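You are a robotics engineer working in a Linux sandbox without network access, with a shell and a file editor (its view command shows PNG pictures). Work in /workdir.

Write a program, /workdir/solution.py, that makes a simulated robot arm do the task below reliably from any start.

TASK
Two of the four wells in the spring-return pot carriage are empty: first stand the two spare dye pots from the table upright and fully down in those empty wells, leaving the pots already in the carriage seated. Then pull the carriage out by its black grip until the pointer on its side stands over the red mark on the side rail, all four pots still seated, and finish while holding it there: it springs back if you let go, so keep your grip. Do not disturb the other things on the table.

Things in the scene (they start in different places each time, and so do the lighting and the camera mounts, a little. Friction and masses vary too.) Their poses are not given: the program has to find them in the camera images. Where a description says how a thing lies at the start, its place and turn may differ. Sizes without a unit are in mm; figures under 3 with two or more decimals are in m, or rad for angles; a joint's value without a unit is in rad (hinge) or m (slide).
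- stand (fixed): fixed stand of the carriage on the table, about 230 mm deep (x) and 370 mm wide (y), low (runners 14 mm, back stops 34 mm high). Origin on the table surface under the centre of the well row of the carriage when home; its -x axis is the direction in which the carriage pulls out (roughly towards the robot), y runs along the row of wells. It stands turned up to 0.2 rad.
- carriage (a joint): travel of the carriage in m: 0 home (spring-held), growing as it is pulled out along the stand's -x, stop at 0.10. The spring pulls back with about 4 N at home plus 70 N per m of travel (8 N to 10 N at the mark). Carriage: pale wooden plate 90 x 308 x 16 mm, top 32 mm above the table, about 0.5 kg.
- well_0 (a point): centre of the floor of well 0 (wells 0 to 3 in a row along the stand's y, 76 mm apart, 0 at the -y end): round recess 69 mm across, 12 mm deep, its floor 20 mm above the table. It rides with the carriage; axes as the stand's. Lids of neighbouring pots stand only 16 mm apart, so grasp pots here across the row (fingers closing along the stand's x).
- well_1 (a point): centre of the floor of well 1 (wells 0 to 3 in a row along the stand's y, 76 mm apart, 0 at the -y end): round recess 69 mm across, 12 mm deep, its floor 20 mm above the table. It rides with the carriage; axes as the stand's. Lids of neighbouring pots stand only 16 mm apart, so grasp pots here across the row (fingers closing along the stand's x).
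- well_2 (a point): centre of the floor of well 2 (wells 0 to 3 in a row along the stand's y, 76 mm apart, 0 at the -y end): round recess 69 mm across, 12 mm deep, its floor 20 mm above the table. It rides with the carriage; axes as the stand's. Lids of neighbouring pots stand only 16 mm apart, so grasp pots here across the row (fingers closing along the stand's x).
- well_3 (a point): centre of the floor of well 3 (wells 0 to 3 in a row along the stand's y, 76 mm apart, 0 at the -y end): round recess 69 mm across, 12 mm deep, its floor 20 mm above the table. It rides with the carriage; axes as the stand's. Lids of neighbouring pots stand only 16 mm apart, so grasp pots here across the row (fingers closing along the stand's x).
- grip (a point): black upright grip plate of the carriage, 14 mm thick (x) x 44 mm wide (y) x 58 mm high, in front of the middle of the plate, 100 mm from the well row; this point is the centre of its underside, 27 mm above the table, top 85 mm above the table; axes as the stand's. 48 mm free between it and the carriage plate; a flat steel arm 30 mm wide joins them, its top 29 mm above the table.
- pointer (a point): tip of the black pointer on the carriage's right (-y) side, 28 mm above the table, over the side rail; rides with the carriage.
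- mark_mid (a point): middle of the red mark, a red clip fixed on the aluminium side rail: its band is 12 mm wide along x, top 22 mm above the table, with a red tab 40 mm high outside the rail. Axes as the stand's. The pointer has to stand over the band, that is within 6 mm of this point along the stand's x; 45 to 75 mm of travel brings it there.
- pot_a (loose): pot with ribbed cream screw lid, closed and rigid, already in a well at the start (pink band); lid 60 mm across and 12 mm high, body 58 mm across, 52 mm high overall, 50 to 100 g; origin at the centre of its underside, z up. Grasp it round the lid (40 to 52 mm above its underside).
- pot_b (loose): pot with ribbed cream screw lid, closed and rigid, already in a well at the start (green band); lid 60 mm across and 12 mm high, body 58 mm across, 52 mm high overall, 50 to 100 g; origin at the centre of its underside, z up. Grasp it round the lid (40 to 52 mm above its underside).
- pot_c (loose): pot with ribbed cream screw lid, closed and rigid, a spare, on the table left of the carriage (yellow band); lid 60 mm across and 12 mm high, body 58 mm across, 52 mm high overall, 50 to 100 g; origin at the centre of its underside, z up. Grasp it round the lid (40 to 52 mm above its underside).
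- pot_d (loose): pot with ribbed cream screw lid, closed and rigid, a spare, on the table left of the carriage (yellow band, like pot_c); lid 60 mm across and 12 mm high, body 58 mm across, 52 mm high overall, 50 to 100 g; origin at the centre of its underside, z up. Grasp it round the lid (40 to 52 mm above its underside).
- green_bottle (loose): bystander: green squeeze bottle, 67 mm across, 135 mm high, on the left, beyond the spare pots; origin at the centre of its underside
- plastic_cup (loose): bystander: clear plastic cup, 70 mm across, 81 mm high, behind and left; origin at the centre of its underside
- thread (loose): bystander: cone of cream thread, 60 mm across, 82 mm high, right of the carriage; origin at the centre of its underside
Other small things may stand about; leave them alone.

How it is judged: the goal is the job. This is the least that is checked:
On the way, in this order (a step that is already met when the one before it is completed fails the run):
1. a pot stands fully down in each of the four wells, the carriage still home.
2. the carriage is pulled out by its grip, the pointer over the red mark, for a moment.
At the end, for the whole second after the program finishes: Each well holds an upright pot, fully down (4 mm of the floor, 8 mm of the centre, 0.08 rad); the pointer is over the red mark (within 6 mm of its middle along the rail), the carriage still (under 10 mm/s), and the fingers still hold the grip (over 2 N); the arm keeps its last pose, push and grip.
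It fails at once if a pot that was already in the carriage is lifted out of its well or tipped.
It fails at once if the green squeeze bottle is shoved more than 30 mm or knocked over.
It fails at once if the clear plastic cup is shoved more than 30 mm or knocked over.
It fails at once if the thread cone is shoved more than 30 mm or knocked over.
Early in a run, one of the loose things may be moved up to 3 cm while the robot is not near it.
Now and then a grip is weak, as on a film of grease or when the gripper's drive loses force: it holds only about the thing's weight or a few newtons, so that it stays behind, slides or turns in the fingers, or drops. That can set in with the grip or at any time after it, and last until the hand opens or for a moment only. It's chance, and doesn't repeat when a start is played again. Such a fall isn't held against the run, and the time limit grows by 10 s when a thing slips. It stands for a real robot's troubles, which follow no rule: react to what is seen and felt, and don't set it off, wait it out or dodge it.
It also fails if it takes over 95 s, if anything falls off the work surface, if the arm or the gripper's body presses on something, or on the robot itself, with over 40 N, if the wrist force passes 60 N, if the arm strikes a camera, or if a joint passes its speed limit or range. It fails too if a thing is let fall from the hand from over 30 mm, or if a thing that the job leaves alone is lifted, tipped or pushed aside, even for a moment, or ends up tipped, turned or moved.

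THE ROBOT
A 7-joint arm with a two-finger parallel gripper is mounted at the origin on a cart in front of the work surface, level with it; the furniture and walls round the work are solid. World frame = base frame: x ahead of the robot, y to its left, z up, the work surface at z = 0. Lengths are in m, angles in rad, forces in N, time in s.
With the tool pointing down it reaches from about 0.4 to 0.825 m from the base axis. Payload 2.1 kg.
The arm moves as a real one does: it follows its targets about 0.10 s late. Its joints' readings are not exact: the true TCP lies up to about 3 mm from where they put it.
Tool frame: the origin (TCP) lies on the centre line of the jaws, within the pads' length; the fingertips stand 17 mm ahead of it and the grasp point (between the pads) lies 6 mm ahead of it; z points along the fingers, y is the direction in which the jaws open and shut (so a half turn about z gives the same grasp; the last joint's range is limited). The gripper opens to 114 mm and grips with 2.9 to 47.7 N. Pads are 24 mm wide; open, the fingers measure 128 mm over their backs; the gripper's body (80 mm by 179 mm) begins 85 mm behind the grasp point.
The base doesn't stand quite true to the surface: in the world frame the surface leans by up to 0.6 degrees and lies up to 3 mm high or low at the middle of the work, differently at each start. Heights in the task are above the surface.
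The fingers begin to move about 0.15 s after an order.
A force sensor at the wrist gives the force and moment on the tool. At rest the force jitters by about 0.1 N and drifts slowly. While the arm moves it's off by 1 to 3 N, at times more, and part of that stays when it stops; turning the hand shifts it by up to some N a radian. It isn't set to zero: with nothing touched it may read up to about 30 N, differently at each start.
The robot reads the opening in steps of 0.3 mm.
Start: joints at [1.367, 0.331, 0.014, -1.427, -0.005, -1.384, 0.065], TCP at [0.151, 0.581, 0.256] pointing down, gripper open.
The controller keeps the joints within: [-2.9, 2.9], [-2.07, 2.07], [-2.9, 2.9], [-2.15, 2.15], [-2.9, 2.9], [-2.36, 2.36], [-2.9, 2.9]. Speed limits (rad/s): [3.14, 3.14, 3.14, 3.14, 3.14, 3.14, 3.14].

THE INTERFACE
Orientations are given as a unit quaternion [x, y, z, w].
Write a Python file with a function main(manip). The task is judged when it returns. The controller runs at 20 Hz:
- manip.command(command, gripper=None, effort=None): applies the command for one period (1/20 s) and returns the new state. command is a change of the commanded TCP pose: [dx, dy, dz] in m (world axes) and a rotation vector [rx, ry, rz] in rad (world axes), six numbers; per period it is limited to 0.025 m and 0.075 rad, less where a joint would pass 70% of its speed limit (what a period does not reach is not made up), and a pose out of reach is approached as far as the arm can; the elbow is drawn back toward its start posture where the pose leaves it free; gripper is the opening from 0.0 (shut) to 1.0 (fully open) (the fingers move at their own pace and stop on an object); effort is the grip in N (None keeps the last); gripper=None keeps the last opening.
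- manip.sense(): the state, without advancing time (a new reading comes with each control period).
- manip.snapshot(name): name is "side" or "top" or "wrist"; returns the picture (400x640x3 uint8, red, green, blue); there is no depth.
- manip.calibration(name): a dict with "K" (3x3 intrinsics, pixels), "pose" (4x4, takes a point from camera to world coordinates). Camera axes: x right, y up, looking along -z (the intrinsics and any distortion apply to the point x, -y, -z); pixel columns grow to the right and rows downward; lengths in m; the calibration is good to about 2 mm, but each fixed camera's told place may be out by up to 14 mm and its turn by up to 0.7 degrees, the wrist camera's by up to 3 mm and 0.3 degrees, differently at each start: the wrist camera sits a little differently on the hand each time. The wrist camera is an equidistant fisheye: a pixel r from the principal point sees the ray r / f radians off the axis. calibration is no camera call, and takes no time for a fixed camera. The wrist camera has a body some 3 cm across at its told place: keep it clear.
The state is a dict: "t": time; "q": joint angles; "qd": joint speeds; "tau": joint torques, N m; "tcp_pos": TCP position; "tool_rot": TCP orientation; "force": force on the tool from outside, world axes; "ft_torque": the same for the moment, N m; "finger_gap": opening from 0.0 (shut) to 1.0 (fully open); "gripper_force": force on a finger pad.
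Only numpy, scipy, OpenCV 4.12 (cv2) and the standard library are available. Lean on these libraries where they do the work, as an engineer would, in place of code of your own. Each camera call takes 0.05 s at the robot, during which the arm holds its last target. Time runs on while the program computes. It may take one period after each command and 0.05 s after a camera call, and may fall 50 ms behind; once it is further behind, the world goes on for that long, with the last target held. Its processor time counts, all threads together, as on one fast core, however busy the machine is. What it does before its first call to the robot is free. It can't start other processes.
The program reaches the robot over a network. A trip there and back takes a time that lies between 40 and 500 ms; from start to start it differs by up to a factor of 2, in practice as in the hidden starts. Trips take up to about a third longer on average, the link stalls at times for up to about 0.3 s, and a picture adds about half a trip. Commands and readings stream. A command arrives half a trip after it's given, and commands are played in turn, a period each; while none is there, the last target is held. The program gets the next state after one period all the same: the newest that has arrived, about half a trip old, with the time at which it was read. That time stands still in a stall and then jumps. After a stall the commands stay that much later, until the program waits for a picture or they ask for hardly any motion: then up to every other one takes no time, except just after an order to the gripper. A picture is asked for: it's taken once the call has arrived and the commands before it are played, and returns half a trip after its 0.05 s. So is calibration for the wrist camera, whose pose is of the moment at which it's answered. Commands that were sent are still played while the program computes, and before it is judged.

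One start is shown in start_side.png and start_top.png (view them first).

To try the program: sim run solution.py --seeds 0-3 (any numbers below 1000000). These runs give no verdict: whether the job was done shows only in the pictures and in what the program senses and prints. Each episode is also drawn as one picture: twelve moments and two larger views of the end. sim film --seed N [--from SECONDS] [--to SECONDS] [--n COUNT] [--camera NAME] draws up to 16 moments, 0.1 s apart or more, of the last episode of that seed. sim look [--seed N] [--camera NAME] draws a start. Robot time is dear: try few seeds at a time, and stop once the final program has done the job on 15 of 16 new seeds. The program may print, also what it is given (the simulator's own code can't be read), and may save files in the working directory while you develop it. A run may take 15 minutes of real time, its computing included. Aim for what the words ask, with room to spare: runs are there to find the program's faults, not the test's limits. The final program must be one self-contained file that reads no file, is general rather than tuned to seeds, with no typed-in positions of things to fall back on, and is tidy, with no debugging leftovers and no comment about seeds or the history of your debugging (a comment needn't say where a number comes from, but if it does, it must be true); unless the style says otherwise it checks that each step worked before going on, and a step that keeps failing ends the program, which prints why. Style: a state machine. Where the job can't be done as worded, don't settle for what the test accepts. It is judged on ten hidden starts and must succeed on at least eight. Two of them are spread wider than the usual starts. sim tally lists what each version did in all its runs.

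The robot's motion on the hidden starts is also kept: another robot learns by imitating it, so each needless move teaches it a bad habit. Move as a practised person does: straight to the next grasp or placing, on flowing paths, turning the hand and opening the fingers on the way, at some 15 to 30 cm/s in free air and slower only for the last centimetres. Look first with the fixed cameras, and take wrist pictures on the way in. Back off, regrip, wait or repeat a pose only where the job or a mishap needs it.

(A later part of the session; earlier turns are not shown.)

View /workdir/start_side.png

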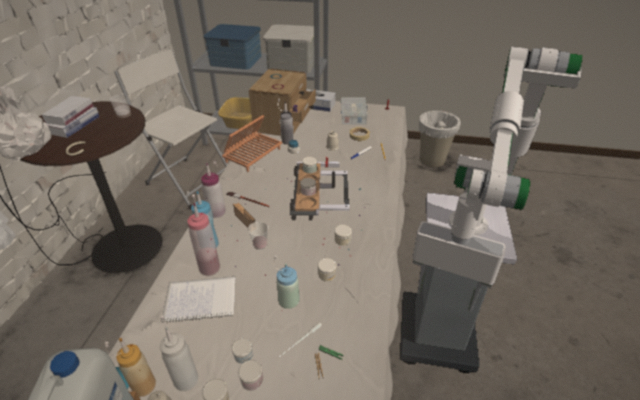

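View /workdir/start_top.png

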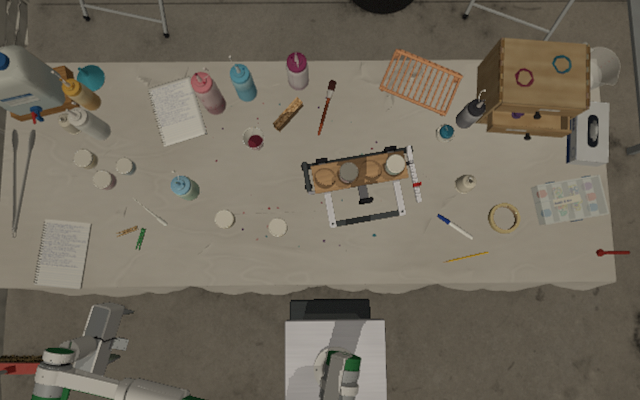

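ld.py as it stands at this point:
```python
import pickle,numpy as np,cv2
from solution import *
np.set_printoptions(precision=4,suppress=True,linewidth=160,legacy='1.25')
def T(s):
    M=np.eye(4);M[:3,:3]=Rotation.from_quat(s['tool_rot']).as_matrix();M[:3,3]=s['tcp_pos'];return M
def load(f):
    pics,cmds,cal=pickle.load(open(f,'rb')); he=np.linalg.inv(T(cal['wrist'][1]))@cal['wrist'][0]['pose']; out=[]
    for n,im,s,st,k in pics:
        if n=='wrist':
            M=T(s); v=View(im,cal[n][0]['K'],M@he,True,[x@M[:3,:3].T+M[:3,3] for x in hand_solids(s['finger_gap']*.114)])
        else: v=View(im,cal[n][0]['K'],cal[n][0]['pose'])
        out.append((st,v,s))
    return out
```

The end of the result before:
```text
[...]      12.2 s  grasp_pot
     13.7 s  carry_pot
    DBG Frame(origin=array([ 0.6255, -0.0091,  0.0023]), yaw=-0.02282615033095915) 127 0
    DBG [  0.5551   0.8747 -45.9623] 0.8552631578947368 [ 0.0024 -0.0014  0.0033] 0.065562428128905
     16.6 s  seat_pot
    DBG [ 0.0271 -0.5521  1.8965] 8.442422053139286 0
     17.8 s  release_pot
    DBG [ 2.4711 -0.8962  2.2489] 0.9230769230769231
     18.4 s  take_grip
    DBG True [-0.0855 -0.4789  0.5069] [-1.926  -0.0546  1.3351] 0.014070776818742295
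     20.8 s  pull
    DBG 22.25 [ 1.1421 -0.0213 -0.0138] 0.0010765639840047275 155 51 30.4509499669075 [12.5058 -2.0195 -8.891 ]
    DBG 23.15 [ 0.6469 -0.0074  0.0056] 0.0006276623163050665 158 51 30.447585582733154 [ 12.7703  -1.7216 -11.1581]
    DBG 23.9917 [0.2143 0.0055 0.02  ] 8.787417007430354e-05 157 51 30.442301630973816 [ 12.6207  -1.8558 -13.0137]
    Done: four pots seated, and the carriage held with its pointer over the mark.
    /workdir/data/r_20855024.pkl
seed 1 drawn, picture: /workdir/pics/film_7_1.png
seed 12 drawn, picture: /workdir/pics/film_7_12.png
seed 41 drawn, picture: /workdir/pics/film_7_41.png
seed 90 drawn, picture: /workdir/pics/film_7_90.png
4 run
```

```bash
cd /workdir; cat > t5.py <<'E'
from ld import *
ims=[]
for f,idx in (('r_20847113',(1,2,3)),('r_20855331',(2,3,5)),('r_20847036',(1,3)),('r_20855024',(2,))):
    L=load(f'data/{f}.pkl')
    for i in idx: ims.append((L[i][1].image-1).astype(np.uint8)[...,::-1])
cv2.imwrite('pics/m0.png',np.vstack([np.hstack(ims[i:i+3]) for i in range(0,9,3)]))
L=load('data/r_20847036.pkl'); print(find_lids(L[1][1],np.array([.35,.3,.05]),.13,.13,.1))
E
python3 t5.py
```

View /workdir/pics/m0.png

```text
[array([0.489, 0.297, 0.05 ]), array([0.462, 0.247, 0.05 ]), array([0.291, 0.263, 0.05 ]), array([0.291, 0.335, 0.05 ]), array([0.29 , 0.154, 0.05 ]), array([0.427, 0.2  , 0.05 ]), array([0.291, 0.212, 0.05 ]), array([0.289, 0.431, 0.05 ]), array([0.4  , 0.305, 0.05 ]), array([0.517, 0.415, 0.05 ]), array([0.439, 0.43 , 0.05 ])]
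```

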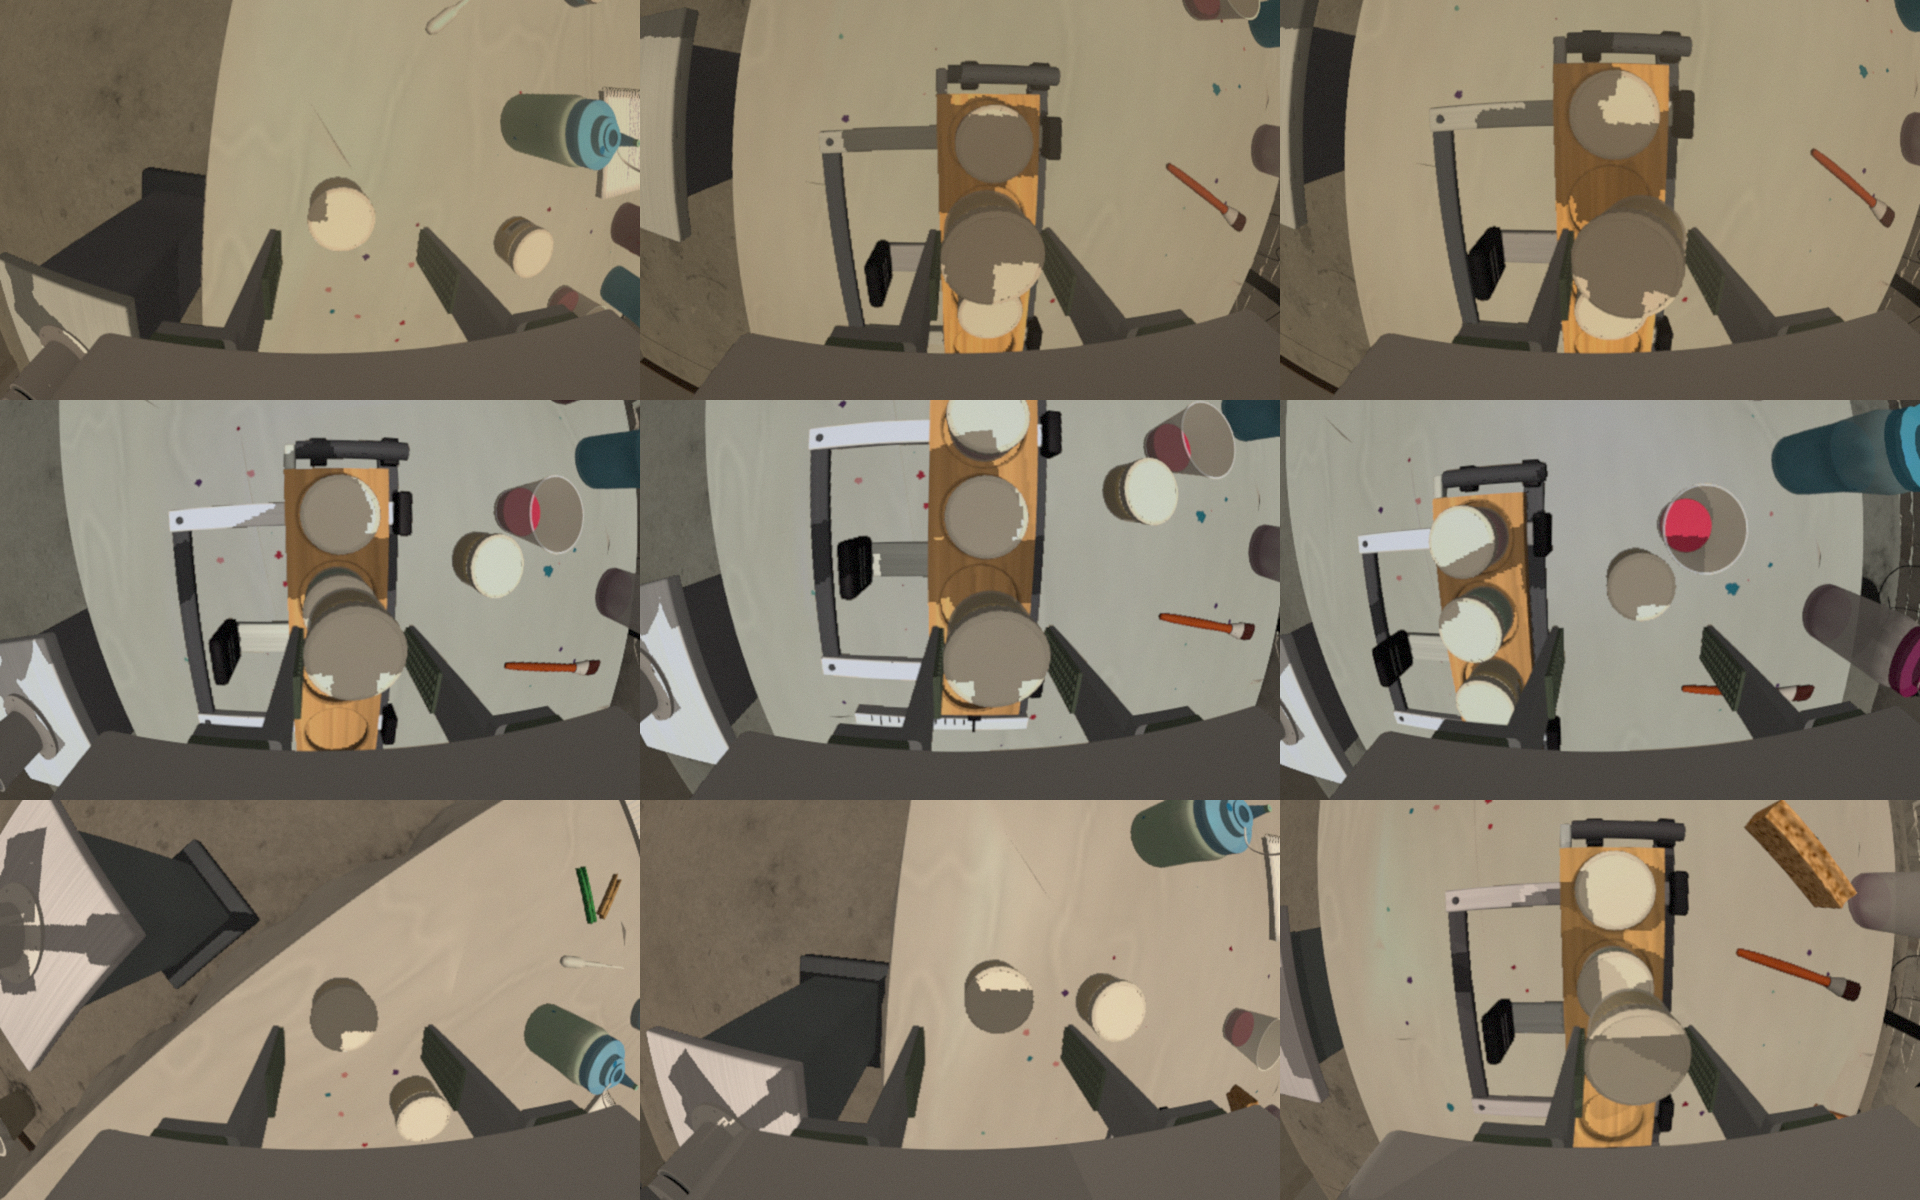

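```bash
cd /workdir; cat > t6.py <<'E'
from ld import *
ims=[]
for f,i,fr in (('r_20847113',2,Frame(np.array([.565,-.077,.003]),.19)),('r_20855331',2,Frame(np.array([.557,.130,.004]),-.12)),('r_20855024',2,Frame(np.array([.626,-.009,.003]),-.022))):
    v=load(f'data/{f}.pkl')[i][1]; print(v.cloth)
    c,seen=v.read(fr.grid(.1,.2,.032,.0006))
    ims.append(np.hstack([np.clip(c*130,0,255)[...,::-1]*(.6+.4*seen[...,None]),cv2.applyColorMap(np.clip(woodiness(c)*500,0,255).astype(np.uint8),cv2.COLORMAP_JET)]))
cv2.imwrite('pics/m0.png',np.vstack(ims).astype(np.uint8))
ims=[]
for f,idx in (('r_20847113',(2,)),('r_20855331',(2,4,6,7)),('r_20855024',(2,3,5,6)),('r_20710039',(2,3,5))):
    L=load(f'data/{f}.pkl')
    for i in idx: ims.append(cv2.resize(np.clip(L[i][1].image[170:330,275:435,::-1]*1.2,0,255).astype(np.uint8),None,fx=3,fy=3,interpolation=cv2.INTER_CUBIC))
cv2.imwrite('pics/m1.png',np.vstack([np.hstack(ims[i:i+4]) for i in range(0,12,4)]))
E
python3 t6.py
```

View /workdir/pics/m0.png

View /workdir/pics/m1.png

```text
[163.2539 150.2188 121.2275]
[164.4688 163.1094 150.4561]
[172.4062 158.5625 135.3359]
```

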